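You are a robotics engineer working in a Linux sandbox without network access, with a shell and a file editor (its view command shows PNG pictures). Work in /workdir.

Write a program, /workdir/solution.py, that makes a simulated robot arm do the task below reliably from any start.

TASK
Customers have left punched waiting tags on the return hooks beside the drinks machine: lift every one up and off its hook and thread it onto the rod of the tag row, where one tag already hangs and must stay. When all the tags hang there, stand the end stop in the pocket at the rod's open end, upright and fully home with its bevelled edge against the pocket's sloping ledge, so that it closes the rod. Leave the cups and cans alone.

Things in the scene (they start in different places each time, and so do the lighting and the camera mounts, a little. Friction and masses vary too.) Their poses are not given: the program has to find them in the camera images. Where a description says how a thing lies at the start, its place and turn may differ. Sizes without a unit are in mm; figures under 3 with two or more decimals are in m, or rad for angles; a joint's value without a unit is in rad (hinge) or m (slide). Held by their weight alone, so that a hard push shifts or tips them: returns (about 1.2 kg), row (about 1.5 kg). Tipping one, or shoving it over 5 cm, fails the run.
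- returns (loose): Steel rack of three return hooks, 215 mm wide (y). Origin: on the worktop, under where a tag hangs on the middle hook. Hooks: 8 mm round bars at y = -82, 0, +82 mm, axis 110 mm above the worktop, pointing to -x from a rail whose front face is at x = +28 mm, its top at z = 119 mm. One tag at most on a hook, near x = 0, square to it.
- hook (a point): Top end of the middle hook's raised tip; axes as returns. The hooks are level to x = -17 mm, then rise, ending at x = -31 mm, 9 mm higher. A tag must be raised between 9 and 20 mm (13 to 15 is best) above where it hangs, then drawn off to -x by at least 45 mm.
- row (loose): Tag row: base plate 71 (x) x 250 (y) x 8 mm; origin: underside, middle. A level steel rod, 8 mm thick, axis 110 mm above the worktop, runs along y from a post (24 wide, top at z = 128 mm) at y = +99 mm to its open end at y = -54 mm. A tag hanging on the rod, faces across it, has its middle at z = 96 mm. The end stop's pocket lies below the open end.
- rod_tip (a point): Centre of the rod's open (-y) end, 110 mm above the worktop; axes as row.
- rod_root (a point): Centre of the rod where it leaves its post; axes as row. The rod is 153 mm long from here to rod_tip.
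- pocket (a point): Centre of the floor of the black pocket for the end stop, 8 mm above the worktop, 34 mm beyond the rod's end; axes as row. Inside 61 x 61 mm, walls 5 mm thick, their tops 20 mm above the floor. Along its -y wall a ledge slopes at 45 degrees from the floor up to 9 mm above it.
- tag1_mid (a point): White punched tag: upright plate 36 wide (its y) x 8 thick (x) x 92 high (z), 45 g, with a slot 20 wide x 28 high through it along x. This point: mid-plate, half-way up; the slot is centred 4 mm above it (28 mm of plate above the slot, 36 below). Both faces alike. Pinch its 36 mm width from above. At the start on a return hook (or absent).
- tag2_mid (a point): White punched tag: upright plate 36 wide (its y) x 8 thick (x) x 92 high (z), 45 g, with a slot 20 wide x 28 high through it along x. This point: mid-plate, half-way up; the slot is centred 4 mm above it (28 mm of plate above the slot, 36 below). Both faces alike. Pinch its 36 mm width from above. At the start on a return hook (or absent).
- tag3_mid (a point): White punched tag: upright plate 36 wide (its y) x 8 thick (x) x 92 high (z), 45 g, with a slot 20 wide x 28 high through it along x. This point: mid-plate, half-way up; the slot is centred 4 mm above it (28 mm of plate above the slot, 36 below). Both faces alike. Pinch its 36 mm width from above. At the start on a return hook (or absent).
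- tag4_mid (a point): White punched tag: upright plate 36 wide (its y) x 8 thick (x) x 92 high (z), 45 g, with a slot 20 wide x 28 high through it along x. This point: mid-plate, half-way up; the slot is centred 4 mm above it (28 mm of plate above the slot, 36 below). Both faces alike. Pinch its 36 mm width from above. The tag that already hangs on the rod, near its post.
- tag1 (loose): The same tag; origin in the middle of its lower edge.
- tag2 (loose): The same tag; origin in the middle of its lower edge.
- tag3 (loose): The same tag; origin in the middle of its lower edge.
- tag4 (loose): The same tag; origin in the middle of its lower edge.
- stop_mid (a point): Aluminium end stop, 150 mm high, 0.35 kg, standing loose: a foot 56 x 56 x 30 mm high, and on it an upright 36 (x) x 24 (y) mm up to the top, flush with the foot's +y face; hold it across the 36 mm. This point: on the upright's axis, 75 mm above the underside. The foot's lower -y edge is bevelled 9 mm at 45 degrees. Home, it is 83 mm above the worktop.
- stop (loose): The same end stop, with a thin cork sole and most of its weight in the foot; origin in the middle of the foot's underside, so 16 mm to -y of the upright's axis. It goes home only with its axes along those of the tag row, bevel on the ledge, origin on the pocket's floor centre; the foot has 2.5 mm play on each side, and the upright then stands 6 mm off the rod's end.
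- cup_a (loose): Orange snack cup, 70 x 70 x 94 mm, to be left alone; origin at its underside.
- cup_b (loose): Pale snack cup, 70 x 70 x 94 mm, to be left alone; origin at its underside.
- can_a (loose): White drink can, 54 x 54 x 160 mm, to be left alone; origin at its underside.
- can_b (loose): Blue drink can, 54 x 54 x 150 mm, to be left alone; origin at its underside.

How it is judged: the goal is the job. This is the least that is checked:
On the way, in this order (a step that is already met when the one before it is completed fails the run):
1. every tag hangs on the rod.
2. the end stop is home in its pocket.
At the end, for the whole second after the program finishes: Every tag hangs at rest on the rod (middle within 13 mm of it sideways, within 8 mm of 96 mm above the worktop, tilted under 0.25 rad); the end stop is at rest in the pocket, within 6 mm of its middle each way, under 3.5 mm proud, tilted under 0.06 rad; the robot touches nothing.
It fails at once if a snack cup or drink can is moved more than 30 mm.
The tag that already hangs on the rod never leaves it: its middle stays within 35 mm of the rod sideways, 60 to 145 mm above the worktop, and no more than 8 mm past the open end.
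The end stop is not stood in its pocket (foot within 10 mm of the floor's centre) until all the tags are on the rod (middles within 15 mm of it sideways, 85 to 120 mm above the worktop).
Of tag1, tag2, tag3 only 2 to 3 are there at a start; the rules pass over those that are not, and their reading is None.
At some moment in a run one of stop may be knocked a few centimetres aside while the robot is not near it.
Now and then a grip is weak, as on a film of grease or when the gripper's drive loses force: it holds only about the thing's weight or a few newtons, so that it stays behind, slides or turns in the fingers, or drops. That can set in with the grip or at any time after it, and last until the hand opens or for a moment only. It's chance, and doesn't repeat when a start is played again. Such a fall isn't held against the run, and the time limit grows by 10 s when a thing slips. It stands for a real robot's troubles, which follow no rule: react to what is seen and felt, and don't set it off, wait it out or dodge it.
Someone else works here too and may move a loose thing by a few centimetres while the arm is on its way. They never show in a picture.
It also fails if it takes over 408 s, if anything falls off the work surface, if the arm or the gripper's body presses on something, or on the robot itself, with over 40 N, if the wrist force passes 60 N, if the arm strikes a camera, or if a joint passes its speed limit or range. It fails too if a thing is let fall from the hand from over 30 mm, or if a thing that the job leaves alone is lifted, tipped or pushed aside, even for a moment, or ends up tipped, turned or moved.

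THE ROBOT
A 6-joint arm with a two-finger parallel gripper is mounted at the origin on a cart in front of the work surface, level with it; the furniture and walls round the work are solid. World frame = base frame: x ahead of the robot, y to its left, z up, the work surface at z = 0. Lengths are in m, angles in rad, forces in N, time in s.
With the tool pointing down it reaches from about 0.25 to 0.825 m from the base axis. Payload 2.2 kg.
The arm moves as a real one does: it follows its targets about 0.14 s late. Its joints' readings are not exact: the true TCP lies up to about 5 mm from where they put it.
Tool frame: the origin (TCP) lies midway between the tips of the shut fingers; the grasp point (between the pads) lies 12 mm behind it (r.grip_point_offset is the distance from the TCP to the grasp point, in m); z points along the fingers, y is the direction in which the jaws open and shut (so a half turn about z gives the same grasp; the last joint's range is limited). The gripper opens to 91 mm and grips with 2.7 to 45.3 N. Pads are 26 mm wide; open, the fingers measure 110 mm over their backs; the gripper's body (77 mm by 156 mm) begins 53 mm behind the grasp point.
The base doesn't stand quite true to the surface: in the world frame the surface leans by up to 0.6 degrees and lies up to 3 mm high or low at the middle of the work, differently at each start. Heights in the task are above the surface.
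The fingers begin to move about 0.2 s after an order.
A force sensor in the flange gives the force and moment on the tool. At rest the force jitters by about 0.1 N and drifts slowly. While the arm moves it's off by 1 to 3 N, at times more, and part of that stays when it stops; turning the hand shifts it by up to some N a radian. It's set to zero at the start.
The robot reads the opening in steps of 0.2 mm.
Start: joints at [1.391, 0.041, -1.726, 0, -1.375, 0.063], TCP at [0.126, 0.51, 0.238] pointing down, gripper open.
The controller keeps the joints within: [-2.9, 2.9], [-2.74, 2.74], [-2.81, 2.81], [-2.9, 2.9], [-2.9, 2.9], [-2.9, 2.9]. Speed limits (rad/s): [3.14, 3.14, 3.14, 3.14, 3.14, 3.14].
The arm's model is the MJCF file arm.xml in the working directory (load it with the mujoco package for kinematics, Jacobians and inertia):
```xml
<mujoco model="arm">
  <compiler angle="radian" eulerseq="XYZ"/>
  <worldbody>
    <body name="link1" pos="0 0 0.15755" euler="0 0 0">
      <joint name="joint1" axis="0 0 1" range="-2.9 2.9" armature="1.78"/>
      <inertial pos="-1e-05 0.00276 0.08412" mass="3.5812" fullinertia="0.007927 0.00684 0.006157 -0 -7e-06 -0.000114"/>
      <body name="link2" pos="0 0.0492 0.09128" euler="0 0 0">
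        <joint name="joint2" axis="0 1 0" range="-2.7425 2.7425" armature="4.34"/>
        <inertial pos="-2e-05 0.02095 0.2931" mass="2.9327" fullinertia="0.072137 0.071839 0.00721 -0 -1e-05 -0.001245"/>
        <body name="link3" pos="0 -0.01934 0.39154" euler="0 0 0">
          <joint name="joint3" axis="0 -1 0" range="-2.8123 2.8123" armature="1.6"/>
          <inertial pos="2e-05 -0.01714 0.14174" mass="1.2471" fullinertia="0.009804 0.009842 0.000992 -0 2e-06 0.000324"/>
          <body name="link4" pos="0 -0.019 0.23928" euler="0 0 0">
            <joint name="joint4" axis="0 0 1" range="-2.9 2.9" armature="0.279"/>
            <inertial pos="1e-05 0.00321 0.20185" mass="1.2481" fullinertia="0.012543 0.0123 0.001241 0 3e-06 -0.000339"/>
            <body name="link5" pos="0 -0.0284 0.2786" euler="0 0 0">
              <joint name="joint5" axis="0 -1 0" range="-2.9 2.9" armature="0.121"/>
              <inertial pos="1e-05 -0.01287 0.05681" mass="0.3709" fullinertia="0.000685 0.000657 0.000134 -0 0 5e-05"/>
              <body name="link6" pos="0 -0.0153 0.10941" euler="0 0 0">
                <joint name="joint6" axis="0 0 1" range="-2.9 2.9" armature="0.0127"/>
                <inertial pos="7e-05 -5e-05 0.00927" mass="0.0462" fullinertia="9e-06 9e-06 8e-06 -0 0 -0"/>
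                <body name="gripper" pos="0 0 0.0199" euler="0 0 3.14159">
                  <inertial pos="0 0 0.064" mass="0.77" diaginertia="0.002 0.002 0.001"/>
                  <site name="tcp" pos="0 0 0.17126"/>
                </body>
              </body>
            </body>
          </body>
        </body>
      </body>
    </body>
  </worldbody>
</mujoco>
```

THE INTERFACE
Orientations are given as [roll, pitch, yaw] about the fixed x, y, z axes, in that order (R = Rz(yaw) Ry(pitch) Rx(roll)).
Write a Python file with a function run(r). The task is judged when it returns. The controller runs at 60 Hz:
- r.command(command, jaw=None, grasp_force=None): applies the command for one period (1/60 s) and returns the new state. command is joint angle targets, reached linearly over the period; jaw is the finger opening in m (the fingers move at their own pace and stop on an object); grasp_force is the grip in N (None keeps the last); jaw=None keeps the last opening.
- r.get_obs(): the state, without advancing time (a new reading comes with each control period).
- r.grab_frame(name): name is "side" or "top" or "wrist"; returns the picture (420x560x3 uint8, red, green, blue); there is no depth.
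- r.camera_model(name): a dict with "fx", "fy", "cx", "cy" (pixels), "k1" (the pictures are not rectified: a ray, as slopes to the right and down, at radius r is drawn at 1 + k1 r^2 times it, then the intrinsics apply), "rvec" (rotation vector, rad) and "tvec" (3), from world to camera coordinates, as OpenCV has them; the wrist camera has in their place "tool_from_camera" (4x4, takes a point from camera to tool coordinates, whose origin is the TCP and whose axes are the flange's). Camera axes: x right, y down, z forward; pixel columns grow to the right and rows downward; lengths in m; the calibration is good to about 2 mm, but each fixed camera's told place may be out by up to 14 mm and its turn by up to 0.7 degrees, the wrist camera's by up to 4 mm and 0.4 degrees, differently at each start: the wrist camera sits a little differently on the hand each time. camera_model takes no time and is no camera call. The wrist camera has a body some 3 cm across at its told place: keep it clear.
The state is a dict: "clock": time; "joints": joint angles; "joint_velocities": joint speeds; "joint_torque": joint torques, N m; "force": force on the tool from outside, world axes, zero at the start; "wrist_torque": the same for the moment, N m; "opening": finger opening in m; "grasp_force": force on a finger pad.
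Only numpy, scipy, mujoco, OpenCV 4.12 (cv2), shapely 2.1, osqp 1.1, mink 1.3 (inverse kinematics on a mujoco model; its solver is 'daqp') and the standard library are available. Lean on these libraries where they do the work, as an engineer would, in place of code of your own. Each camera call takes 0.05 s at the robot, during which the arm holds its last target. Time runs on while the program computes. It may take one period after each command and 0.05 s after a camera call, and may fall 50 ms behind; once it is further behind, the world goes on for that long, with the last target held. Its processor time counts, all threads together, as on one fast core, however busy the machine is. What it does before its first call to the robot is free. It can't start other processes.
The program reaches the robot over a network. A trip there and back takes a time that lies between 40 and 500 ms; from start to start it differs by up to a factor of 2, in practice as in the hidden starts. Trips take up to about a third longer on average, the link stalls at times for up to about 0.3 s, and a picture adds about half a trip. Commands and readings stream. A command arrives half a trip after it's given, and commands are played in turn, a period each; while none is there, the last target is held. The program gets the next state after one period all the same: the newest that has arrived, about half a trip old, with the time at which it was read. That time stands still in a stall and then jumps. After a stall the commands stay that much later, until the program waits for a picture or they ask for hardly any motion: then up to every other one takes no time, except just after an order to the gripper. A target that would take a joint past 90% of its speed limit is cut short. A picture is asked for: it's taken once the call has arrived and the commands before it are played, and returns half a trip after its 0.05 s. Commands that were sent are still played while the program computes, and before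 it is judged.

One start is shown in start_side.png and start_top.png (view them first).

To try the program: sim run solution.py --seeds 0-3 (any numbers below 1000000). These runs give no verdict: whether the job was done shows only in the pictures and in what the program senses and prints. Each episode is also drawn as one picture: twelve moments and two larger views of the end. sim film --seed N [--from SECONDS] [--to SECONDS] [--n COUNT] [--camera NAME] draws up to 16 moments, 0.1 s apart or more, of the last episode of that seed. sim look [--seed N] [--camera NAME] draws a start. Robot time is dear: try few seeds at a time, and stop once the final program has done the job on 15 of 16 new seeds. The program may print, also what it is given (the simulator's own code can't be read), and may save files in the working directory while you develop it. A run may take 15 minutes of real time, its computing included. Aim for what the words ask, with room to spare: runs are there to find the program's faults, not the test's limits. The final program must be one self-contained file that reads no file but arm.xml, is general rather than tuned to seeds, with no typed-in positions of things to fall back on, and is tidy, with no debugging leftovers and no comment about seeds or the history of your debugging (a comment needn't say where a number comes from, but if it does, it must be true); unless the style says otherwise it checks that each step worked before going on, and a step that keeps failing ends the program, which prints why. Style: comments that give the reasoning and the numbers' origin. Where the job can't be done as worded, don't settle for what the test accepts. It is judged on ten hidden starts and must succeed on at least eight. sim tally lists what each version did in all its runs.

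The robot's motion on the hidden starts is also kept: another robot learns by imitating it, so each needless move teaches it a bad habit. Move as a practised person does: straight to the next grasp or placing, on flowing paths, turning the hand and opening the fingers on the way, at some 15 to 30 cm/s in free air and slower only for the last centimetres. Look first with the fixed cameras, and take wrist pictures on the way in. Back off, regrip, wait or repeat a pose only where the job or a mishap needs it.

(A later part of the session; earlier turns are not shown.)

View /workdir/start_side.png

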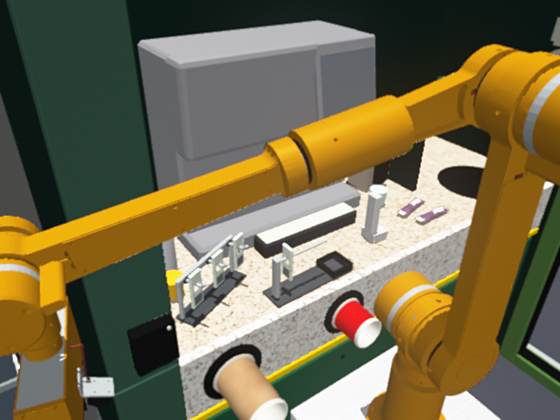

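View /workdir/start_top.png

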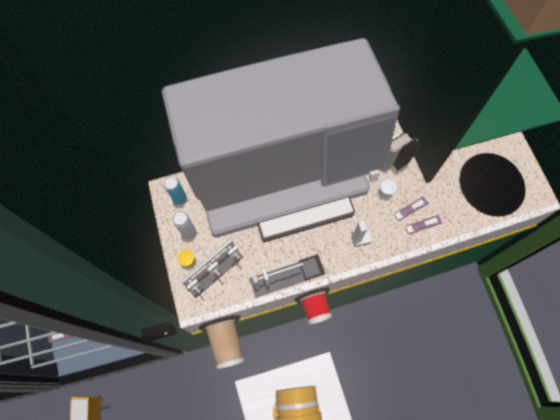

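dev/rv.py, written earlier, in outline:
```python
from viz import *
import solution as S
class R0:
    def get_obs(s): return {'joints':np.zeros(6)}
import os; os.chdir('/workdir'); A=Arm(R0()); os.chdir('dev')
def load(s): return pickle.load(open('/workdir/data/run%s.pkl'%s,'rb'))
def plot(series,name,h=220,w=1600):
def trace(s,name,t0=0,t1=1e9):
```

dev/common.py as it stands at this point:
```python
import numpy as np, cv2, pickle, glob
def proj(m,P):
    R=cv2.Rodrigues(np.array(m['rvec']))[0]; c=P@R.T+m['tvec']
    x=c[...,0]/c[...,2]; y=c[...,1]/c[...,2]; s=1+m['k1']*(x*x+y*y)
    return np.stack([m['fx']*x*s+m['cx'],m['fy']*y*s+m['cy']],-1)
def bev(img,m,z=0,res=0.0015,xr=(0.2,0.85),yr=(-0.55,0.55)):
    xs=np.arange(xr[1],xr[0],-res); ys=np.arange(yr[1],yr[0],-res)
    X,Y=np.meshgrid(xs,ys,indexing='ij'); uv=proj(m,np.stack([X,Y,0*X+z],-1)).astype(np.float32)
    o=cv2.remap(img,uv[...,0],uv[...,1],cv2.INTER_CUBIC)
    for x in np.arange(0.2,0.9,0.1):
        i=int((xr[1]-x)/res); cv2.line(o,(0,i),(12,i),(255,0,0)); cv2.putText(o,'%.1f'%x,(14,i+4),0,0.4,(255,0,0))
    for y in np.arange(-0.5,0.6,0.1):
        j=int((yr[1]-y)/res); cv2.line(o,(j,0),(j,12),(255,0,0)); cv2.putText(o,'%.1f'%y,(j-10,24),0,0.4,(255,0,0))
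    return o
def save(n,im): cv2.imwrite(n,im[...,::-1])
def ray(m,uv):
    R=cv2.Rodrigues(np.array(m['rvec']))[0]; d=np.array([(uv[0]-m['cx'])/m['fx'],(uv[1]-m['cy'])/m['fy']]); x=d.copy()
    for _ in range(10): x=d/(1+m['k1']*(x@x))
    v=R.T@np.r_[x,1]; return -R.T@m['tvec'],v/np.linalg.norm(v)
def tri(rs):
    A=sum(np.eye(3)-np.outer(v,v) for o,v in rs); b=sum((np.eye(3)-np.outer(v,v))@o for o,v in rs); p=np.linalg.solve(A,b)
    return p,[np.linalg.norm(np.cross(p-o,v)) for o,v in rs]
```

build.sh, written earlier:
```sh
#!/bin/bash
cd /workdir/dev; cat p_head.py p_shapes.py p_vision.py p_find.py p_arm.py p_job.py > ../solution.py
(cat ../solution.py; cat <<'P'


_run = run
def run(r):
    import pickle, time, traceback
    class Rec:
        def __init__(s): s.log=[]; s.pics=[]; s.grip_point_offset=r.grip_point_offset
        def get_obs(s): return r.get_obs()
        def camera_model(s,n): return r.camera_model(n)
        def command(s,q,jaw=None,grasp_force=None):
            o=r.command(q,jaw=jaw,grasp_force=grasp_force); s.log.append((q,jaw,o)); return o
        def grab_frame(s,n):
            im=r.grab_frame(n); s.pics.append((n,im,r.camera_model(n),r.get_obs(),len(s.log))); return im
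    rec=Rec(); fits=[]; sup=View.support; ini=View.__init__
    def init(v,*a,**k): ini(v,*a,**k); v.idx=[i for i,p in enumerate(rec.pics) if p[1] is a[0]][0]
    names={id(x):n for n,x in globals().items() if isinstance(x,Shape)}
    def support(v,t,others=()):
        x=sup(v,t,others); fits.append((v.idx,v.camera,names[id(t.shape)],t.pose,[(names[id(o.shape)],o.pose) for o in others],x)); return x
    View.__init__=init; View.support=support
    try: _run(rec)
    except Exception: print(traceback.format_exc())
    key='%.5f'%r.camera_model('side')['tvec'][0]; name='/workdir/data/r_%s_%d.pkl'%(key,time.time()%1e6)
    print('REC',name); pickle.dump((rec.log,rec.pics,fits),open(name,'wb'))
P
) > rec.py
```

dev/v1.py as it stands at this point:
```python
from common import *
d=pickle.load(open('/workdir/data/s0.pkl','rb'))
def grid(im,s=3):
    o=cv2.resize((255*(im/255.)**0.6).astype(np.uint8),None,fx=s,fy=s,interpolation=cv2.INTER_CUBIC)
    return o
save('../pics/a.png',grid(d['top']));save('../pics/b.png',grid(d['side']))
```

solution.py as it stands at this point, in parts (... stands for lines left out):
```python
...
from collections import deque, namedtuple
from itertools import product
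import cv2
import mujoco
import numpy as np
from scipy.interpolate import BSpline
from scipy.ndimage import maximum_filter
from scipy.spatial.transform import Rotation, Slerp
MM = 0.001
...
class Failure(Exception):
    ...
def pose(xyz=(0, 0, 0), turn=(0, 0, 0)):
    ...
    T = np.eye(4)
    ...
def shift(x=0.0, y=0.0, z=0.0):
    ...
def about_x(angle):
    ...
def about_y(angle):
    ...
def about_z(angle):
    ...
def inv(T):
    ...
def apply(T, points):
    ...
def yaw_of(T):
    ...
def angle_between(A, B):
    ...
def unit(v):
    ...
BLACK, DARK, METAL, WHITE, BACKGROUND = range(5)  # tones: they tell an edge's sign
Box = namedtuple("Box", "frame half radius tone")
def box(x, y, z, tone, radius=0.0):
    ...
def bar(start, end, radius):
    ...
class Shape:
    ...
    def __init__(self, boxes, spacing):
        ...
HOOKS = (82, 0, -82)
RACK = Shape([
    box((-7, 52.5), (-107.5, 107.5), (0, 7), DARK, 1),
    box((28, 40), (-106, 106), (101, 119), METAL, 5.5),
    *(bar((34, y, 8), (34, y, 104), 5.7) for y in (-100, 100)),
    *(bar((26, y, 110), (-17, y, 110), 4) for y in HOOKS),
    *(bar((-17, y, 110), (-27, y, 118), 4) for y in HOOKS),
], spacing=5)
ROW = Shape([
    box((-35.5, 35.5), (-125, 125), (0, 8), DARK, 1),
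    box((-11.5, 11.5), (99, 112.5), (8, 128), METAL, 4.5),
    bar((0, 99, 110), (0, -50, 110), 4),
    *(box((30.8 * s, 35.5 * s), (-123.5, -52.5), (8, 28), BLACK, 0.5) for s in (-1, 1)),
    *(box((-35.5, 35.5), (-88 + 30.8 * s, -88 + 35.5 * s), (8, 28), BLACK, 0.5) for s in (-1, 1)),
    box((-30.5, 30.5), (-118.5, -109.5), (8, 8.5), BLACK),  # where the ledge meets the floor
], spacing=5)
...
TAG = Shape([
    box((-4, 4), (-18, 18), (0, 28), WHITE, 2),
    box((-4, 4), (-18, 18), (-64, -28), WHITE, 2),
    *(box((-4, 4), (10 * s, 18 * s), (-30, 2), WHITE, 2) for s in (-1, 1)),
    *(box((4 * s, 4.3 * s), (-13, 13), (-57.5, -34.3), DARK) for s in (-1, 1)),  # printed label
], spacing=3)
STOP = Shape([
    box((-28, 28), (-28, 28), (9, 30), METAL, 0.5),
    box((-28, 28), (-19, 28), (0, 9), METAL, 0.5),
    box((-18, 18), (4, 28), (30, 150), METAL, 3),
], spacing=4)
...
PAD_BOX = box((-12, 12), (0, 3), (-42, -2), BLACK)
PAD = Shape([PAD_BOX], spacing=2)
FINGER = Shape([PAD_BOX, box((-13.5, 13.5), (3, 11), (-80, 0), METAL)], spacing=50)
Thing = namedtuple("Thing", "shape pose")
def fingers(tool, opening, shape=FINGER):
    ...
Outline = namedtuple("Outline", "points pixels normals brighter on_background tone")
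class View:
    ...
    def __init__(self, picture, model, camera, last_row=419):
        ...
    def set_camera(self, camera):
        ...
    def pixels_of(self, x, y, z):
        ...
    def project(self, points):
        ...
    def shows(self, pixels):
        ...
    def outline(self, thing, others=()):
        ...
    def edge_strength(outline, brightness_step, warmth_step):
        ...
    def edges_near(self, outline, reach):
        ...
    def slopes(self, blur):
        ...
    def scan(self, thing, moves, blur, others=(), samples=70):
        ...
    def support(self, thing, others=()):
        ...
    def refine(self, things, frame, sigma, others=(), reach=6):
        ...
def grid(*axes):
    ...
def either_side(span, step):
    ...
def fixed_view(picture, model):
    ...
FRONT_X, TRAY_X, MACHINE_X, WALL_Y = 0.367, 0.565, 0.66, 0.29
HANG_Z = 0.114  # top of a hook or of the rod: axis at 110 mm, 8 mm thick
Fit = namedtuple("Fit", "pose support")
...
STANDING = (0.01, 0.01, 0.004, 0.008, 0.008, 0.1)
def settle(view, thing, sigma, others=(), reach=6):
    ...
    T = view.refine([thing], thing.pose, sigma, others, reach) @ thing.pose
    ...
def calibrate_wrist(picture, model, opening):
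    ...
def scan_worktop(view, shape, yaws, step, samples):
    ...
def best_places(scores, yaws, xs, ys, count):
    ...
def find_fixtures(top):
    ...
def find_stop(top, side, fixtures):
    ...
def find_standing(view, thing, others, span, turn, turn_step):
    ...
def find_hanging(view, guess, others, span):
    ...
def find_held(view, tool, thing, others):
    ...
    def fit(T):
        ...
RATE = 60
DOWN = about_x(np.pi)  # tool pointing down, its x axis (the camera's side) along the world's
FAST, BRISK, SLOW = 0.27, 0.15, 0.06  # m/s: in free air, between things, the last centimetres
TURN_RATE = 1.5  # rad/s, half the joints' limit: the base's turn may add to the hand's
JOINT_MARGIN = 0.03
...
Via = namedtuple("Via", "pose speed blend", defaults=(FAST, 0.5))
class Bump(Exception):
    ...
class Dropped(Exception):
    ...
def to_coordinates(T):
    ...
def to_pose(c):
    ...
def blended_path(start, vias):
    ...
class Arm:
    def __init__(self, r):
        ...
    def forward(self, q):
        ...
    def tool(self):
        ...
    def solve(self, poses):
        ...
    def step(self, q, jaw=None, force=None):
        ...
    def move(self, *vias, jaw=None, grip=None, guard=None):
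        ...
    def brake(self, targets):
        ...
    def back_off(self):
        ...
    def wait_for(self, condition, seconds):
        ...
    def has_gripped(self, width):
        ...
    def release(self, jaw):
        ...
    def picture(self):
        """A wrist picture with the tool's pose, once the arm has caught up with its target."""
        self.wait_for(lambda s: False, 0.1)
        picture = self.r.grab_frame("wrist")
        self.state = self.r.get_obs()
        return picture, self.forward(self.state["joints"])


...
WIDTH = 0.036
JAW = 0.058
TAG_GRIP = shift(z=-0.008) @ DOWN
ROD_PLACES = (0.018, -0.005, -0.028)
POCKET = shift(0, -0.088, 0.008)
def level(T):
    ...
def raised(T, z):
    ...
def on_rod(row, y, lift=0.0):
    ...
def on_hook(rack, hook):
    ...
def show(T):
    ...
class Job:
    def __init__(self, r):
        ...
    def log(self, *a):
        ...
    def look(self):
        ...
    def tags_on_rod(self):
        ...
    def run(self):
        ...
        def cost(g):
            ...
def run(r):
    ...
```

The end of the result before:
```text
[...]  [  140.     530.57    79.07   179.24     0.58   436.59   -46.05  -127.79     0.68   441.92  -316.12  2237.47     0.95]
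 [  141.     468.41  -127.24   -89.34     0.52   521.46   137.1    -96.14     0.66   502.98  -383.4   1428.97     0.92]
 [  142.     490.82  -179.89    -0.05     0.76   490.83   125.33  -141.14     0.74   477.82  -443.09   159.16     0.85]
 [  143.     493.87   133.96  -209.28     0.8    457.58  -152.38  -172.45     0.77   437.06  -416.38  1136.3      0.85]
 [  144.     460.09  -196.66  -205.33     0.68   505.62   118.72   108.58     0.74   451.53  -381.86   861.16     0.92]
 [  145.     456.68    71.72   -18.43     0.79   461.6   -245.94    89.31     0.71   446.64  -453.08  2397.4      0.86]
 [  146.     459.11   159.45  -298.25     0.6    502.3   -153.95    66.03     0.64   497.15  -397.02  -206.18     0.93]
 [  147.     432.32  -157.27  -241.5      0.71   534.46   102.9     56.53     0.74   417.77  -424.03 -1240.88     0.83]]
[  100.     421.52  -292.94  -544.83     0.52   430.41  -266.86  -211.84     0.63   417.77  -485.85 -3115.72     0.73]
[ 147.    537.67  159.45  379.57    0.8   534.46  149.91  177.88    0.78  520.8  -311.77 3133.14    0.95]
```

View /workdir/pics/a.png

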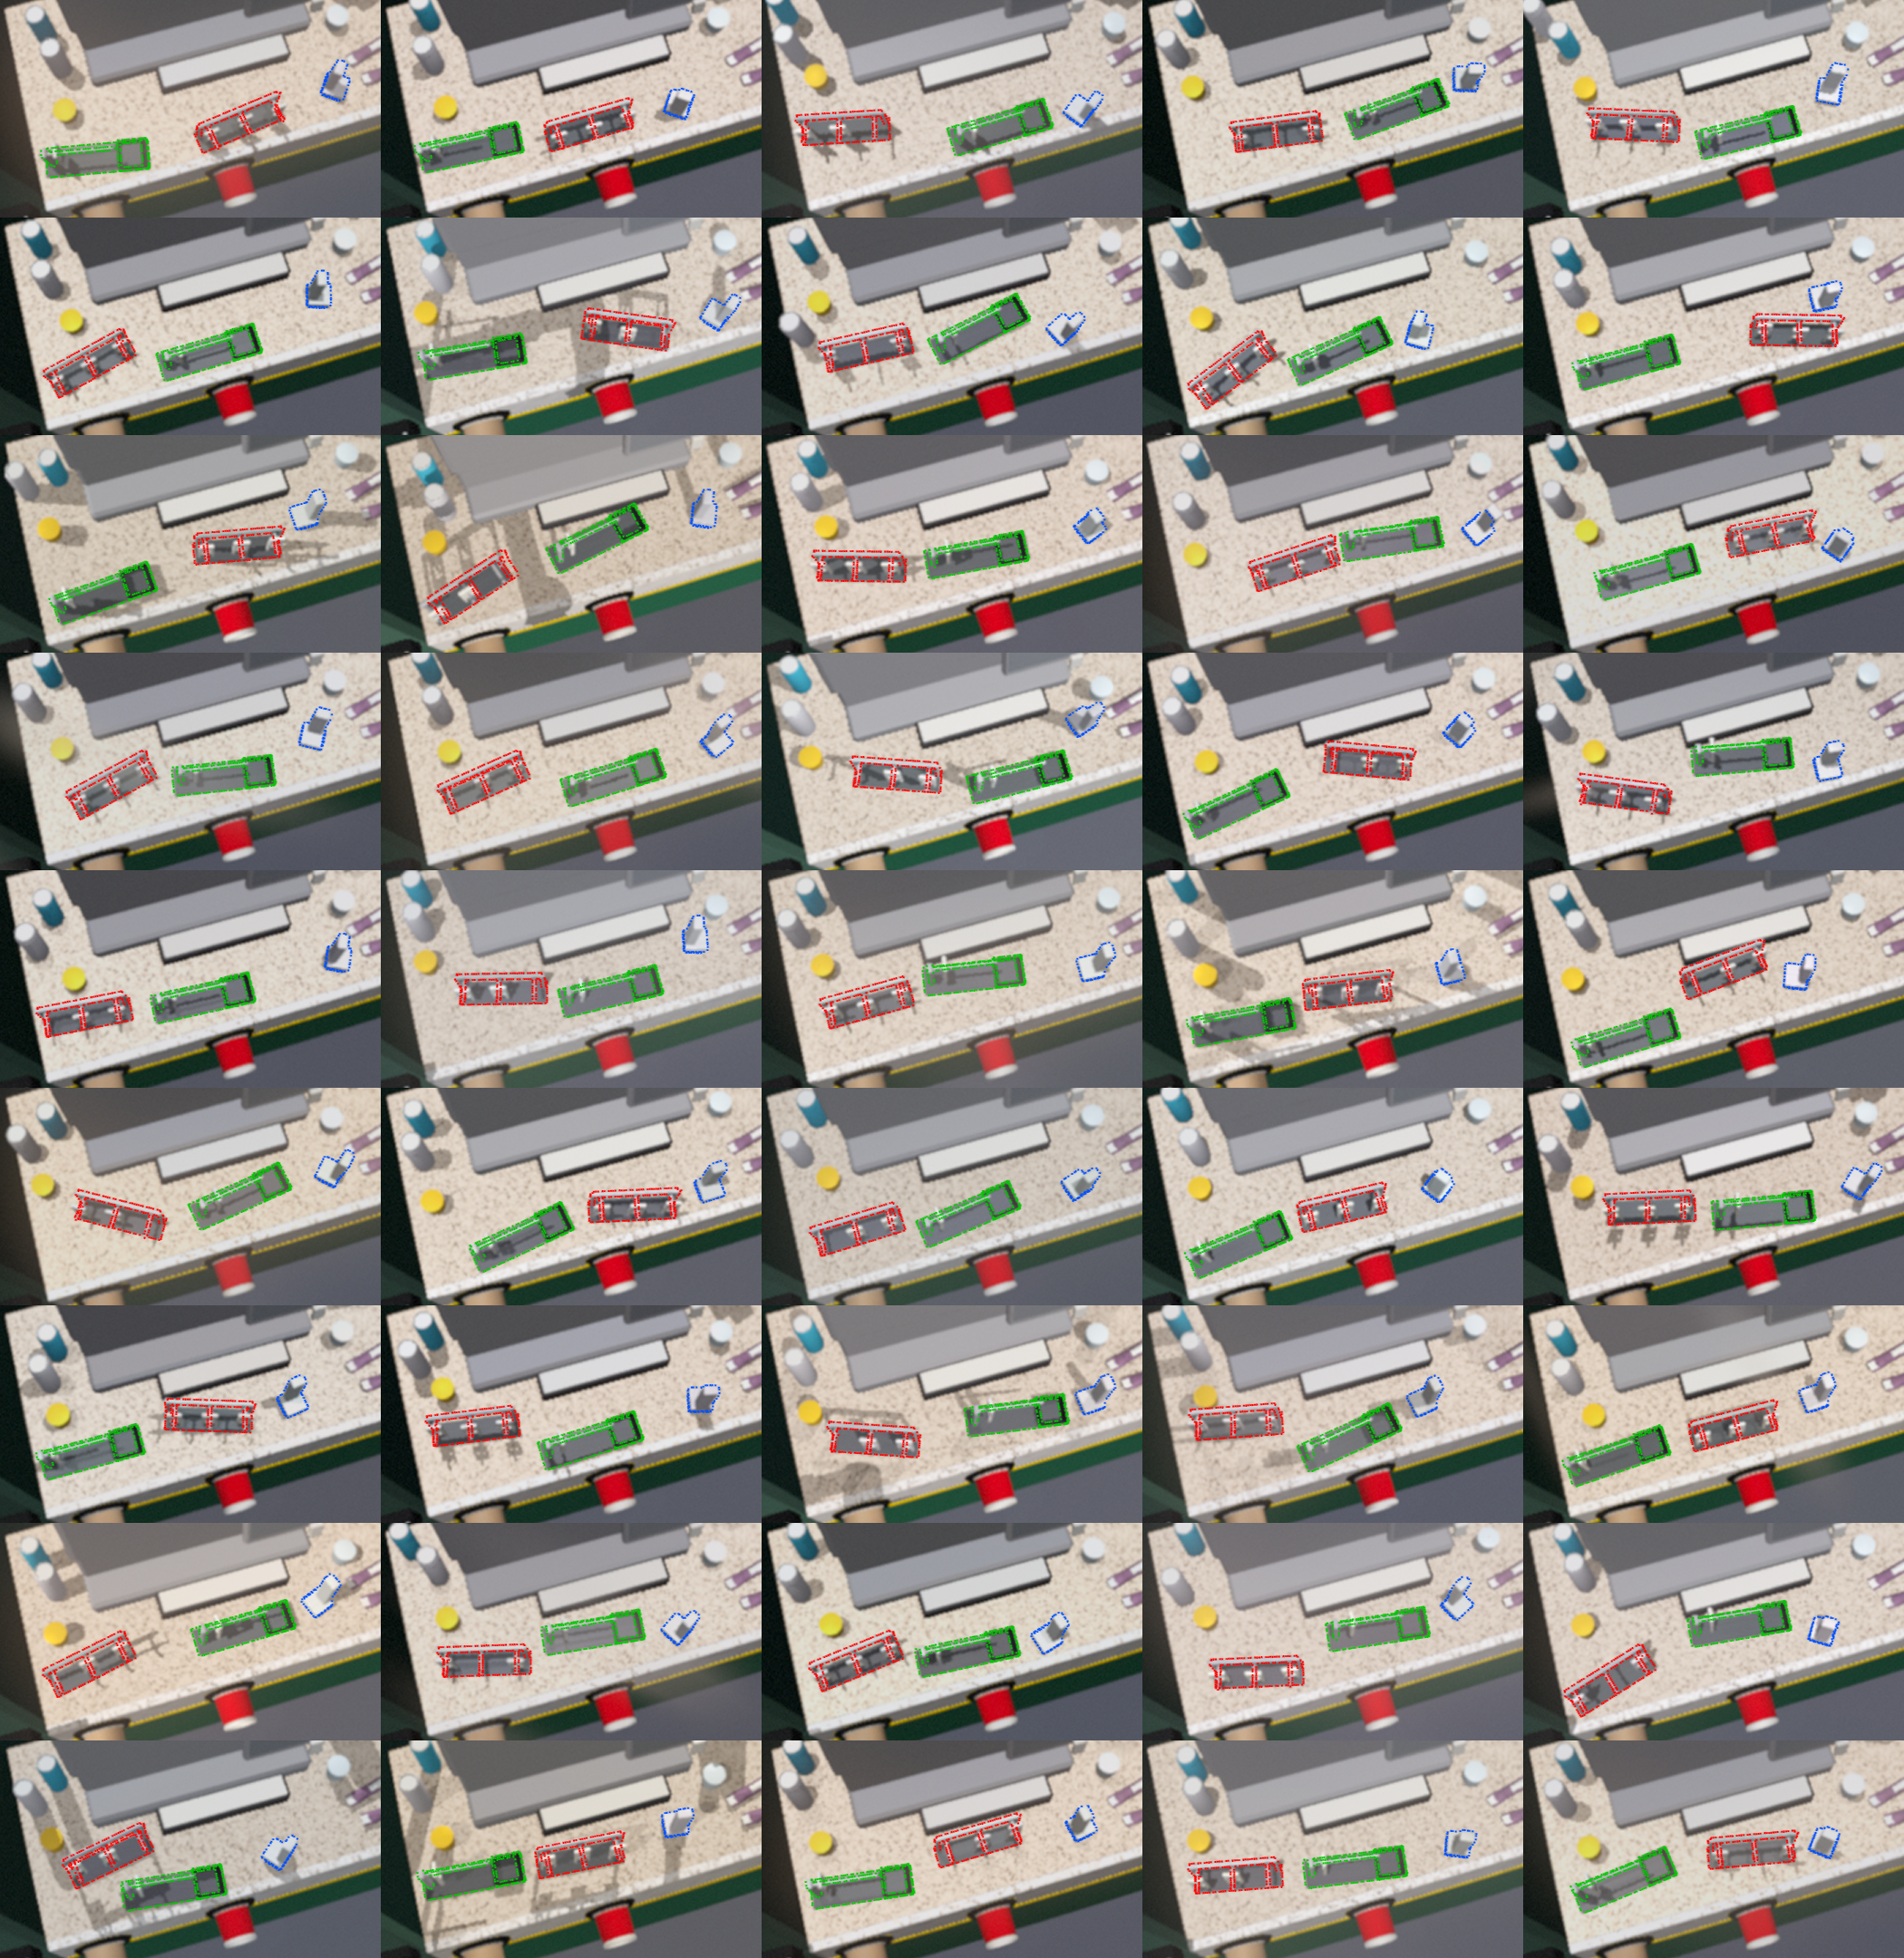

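```bash
cd /workdir/dev; sed -i 's/lambda s: False, 0.1)/lambda s: False, 0.25)/' p_arm.py; ./build.sh; cat > probe3_tail.py <<'E'

def run(r):
    import pickle,time
    j=Job(r); arm=j.arm; out=[]; fx=[]
    def pic():
        arm.wait_for(lambda s:False,.3); p,T=arm.picture(); out.append(('m',p,T,arm.state))
    def fix():
        arm.wait_for(lambda s:False,.4); fx.append((r.grab_frame('side'),r.grab_frame('top'),r.get_obs()))
    P=lambda x,y,z,yaw=0,t=0:Via(pose((x,y,z),(0,-t,0))@about_z(yaw)@DOWN)
    arm.move(P(.2,.28,.25,.9)); fix(); arm.move(P(.2,.28,.25,-.6),jaw=.04); fix(); arm.move(P(.2,.28,.25,2.5)); fix()
    arm.move(P(.33,.1,.3,.3),P(.42,-.1,.36,0,1.15)); pic()
    for y,z,t,yaw in((-.28,.36,1.15,0),(-.45,.36,1.15,0),(-.56,.33,1.0,0),(-.4,.27,1.2,0)):
        arm.move(P(.44,y,z,yaw,t)); pic()
    pickle.dump((out,fx,j.mount,j.wrist,r.camera_model('side'),r.camera_model('top')),open('/workdir/data/p3.pkl','wb'))
E
cat ../solution.py probe3_tail.py > probe3.py; cd ..; sim run dev/probe3.py --seeds 0; cd dev; cat > t9.py <<'E'
from rv import *
o,fx,C,m,ms,mt=pickle.load(open('../data/p3.pkl','rb'))
g=lambda im:cv2.resize((255*(im/255.)**0.6).astype(np.uint8),None,fx=1.5,fy=1.5)
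save('../pics/b.png',np.vstack([np.hstack([g(o[i][1]),g(o[j][1])]) for i,j in((0,1),(2,3),(4,4))]))
ims=[]
for s,t,st in fx:
    v=fixed_view(s,ms); T=A.forward(st['joints']); im=cv2.resize(s,None,fx=3,fy=3,interpolation=cv2.INTER_CUBIC)
    for b in(box((-38.5,38.5),(-78,78),(-150,-65),0),box((62,92),(-10,20),(-167,-137),0),box((-13,13),(-55,55),(-65,0),0)):
        c=grid(*[[-1,1]]*3); p=((v.project(apply(T@b.frame,c*b.half))+.5)*3).astype(int)
        for i in range(8):
            for k in range(i):
                if abs(c[i]-c[k]).sum()==2: cv2.line(im,tuple(p[i]),tuple(p[k]),(255,0,0),1,cv2.LINE_AA)
    u=int(v.project(T[:3,3])[0]*3); ims.append(im[300:1260,max(0,u-330):max(0,u-330)+620])
save('../pics/a.png',np.hstack(ims))
E
python t9.py
```

View /workdir/pics/a.png

View /workdir/pics/b.png

```text
seed 0: ran (25.1 s, 0.3 s of it while the program computed)
  peaks (forces smoothed over 0.04 s; joint_speed as a share of its limit): {'wrist_N': 1.39, 'joint_speed': 0.48}
seed 0 drawn, picture: /workdir/pics/film_14_0.png
1 run
```

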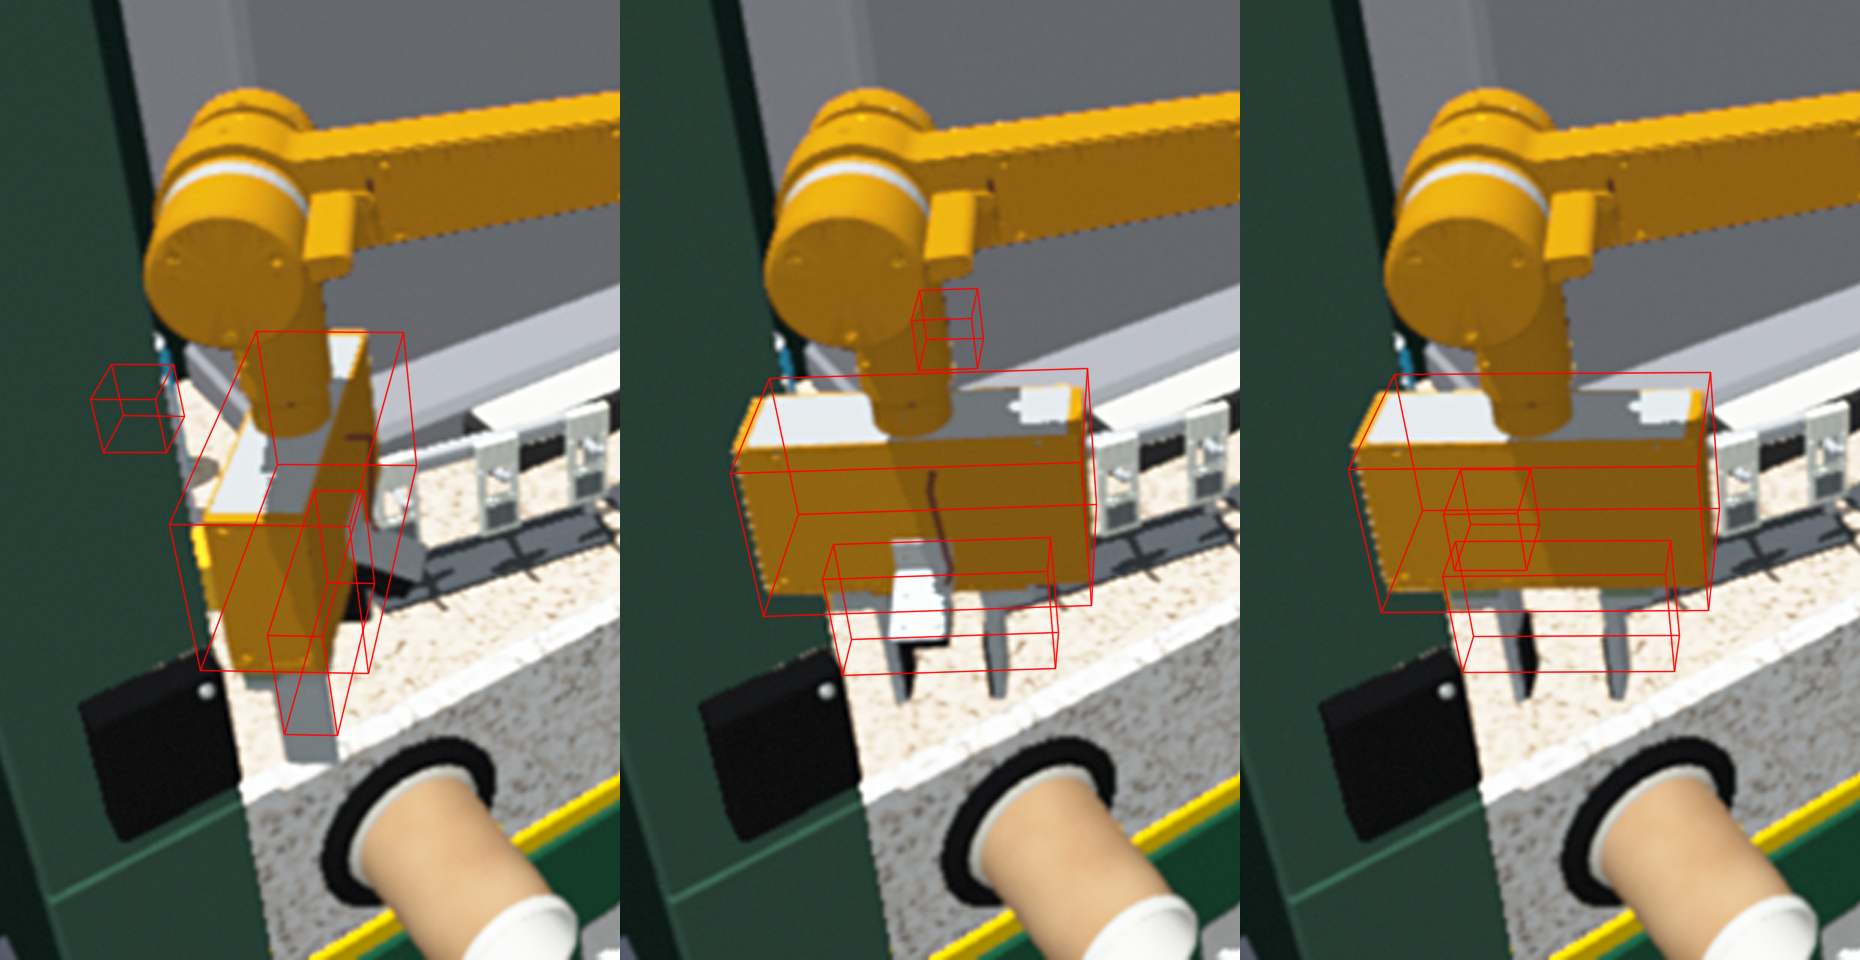

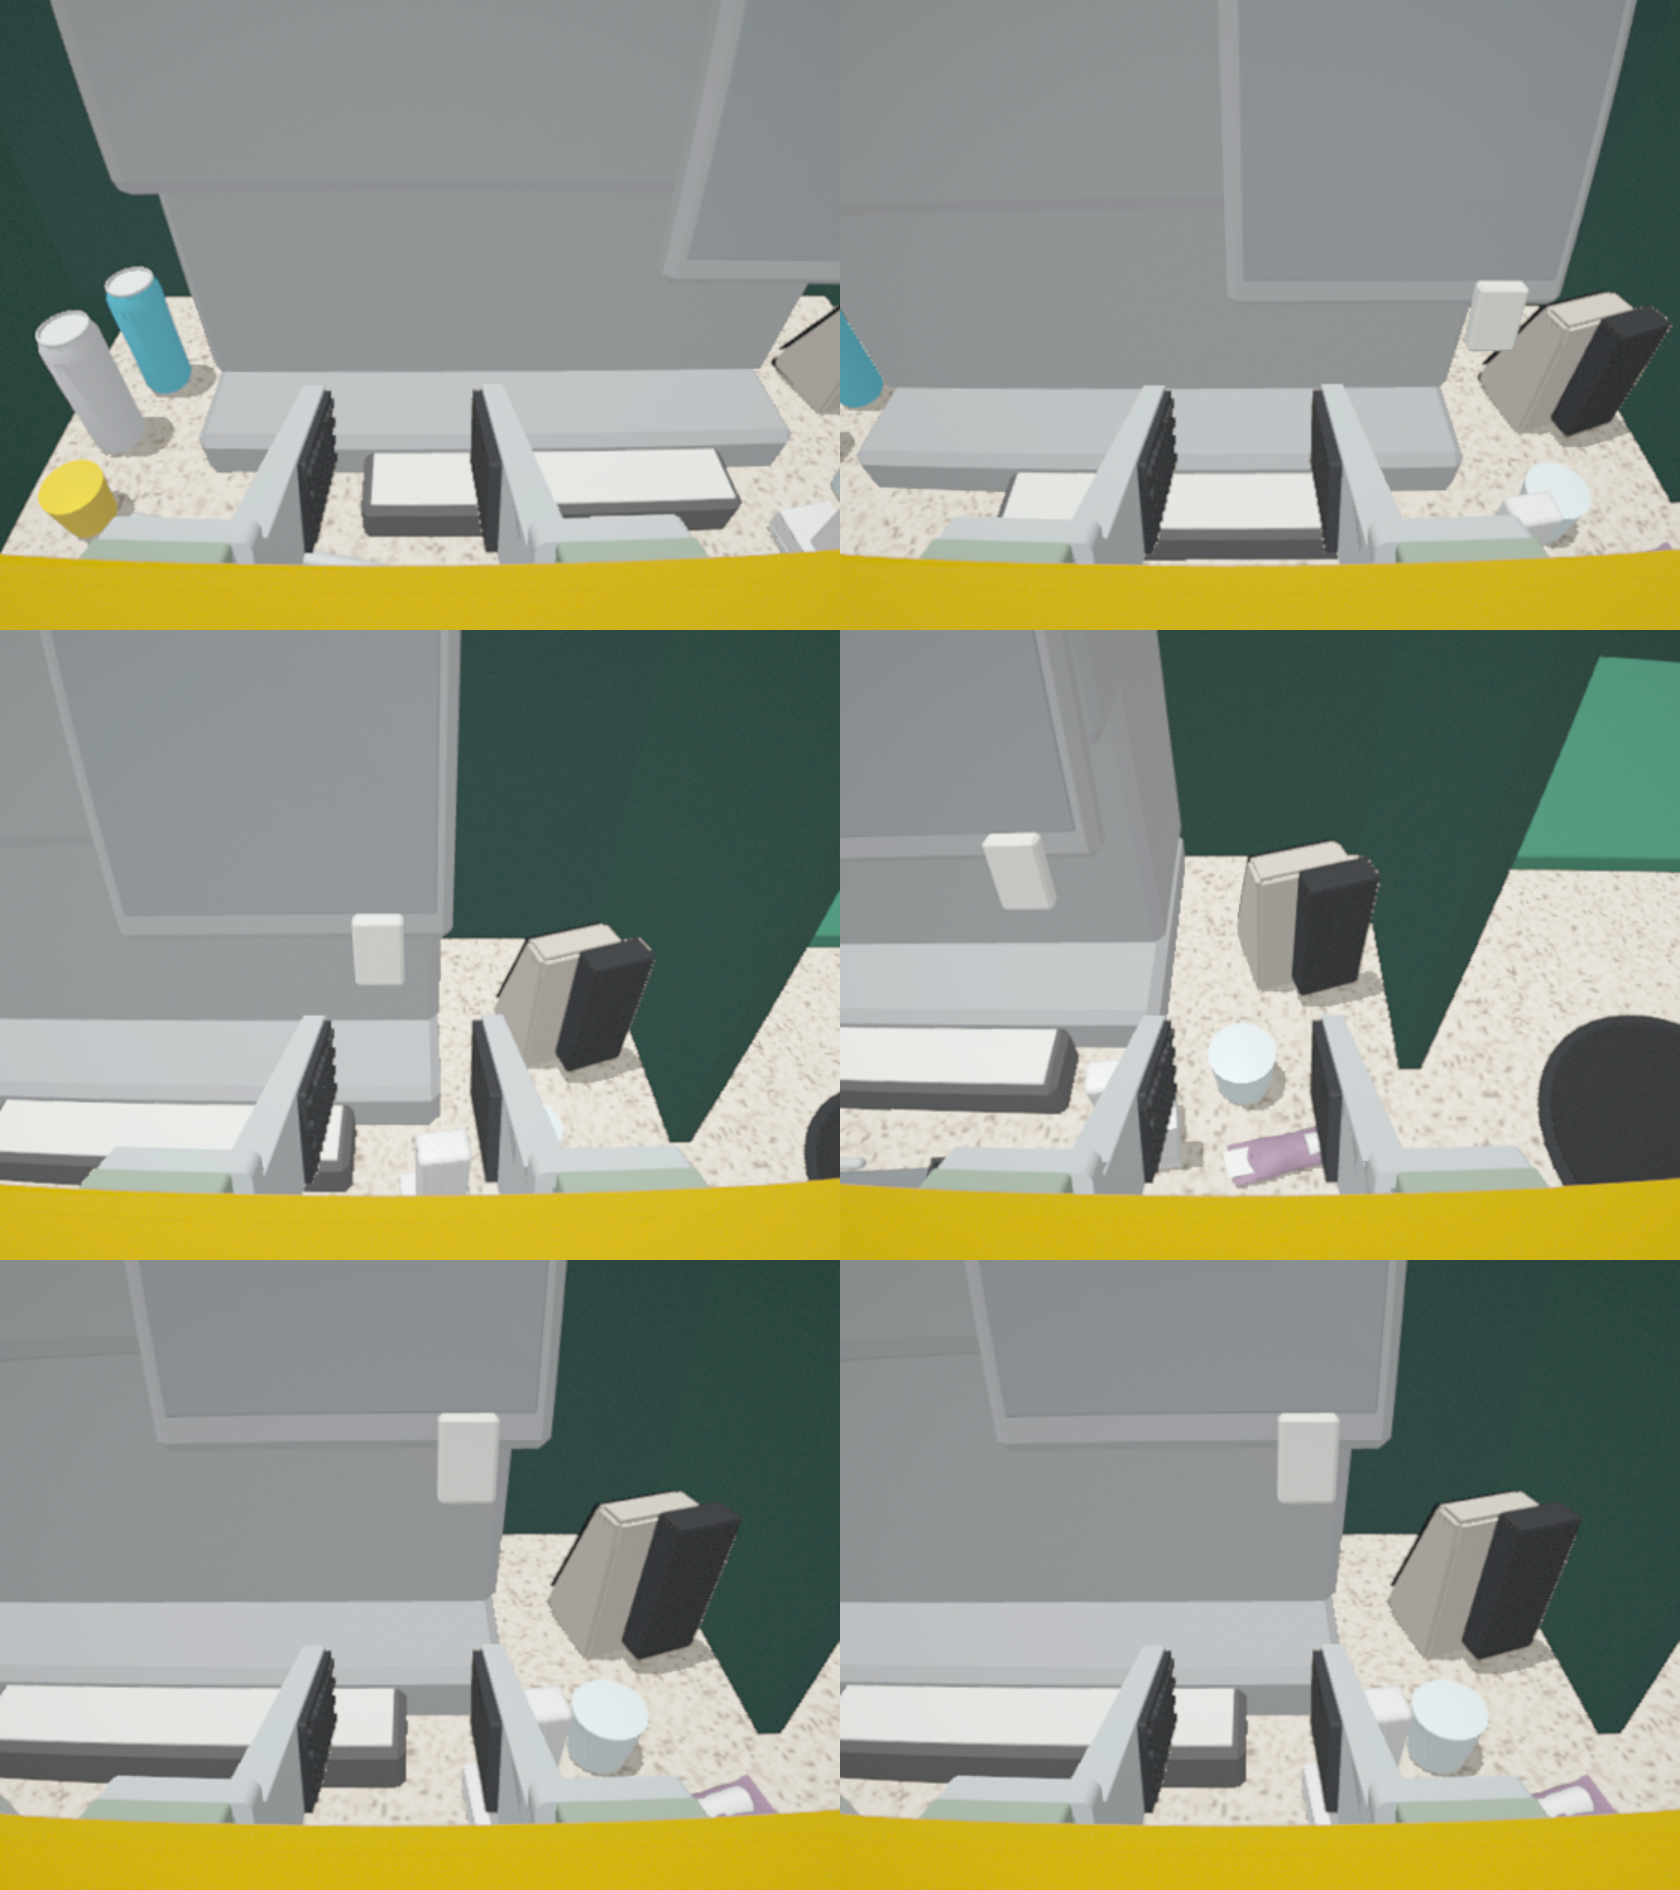

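```bash
cd /workdir/dev; cat > t10.py <<'E'
from rv import *
from common import tri
out,fx,C,m,ms,mt=pickle.load(open('../data/p3.pkl','rb'))
def ray(i,uv):
    uv=(np.array(uv)-[840*(i%2),630*(i//2)]+.5)/1.5-.5
    d=np.array([(uv[0]-m['cx'])/m['fx'],(uv[1]-m['cy'])/m['fy']]); x=d.copy()
    for _ in range(10): x=d/(1+m['k1']*(x@x))
    T=out[i][2]@C; return T[:3,3],unit(T[:3,:3]@np.r_[x,1])
for n,a in {'panel glass low left':[(0,(687,259)),(1,(1243,280)),(2,(126,916)),(4,(166,1416))],'panel frame low left':[(0,(672,279)),(1,(1236,301)),(2,(126,935)),(4,(163,1443))],'glass low right':[(1,(1556,281)),(2,(438,914)),(3,(1076,829)),(4,(536,1411))],
'lever top left':[(1,(1476,290)),(2,(354,923)),(3,(985,843)),(4,(440,1422))],'lever bottom left':[(1,(1468,349)),(2,(357,984)),(3,(1004,908)),(4,(440,1501))],'lever bottom right':[(1,(1512,349)),(2,(403,984)),(3,(1050,908)),(4,(495,1501))],
'tray top right':[(0,(733,499)),(3,(1042,1084)),(4,(394,1745))],'partition foot':[(2,(672,1141)),(3,(1400,1068)),(4,(759,1733))],'cup top':[(1,(1558,490)),(3,(1242,1052)),(4,(609,1712))]}.items():
    p,e=tri([ray(i,uv) for i,uv in a]); print(n,p*1000,np.array(e)*1000)
def on(i,uv,ax,val):
    o,v=ray(i,uv); return 1000*(o+v*(val-o[ax])/v[ax])
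y=tri([ray(i,uv) for i,uv in [(0,(687,259)),(1,(1243,280)),(2,(126,916)),(4,(166,1416))]])[0][1]
print('glass left edge',on(0,(746,0),1,y),on(2,(50,632),1,y),on(4,(138,1262),1,y),on(0,(716,130),1,y))
print('overhang',on(0,(120,190),1,.1),on(0,(50,0),1,.1),on(0,(300,187),0,.67))
print('cup',on(0,(75,487),2,.055),'can',on(0,(63,328),2,.16))
E
python t10.py
```

```text
panel glass low left [ 601.32 -276.22  290.73] [2.37 0.7  2.21 1.09]
panel frame low left [ 600.94 -271.14  275.47] [1.99 0.4  1.84 1.06]
glass low right [ 599.59 -466.17  291.59] [0.87 1.34 0.32 1.37]
lever top left [ 594.73 -416.19  287.72] [1.36 1.1  1.26 0.14]
lever bottom left [ 582.98 -416.98  249.15] [1.81 0.68 1.26 0.22]
lever bottom right [ 581.98 -445.32  249.95] [1.81 0.74 1.3  0.14]
tray top right [ 569.58 -386.82   55.68] [2.01 2.18 1.51]
partition foot [ 608.95 -699.75    7.92] [1.28 0.77 0.78]
cup top [ 597.22 -552.13   59.01] [2.14 0.36 1.82]
glass left edge [ 629.3  -276.22  439.68] [ 625.48 -276.22  444.06] [ 609.83 -276.22  361.79] [ 618.94 -276.22  371.78]
overhang [655.17 100.   314.12] [648.64 100.   437.38] [670.   -22.2  306.62]
cup [584.39 206.92  55.  ] can [684.29 220.57 160.  ]
```

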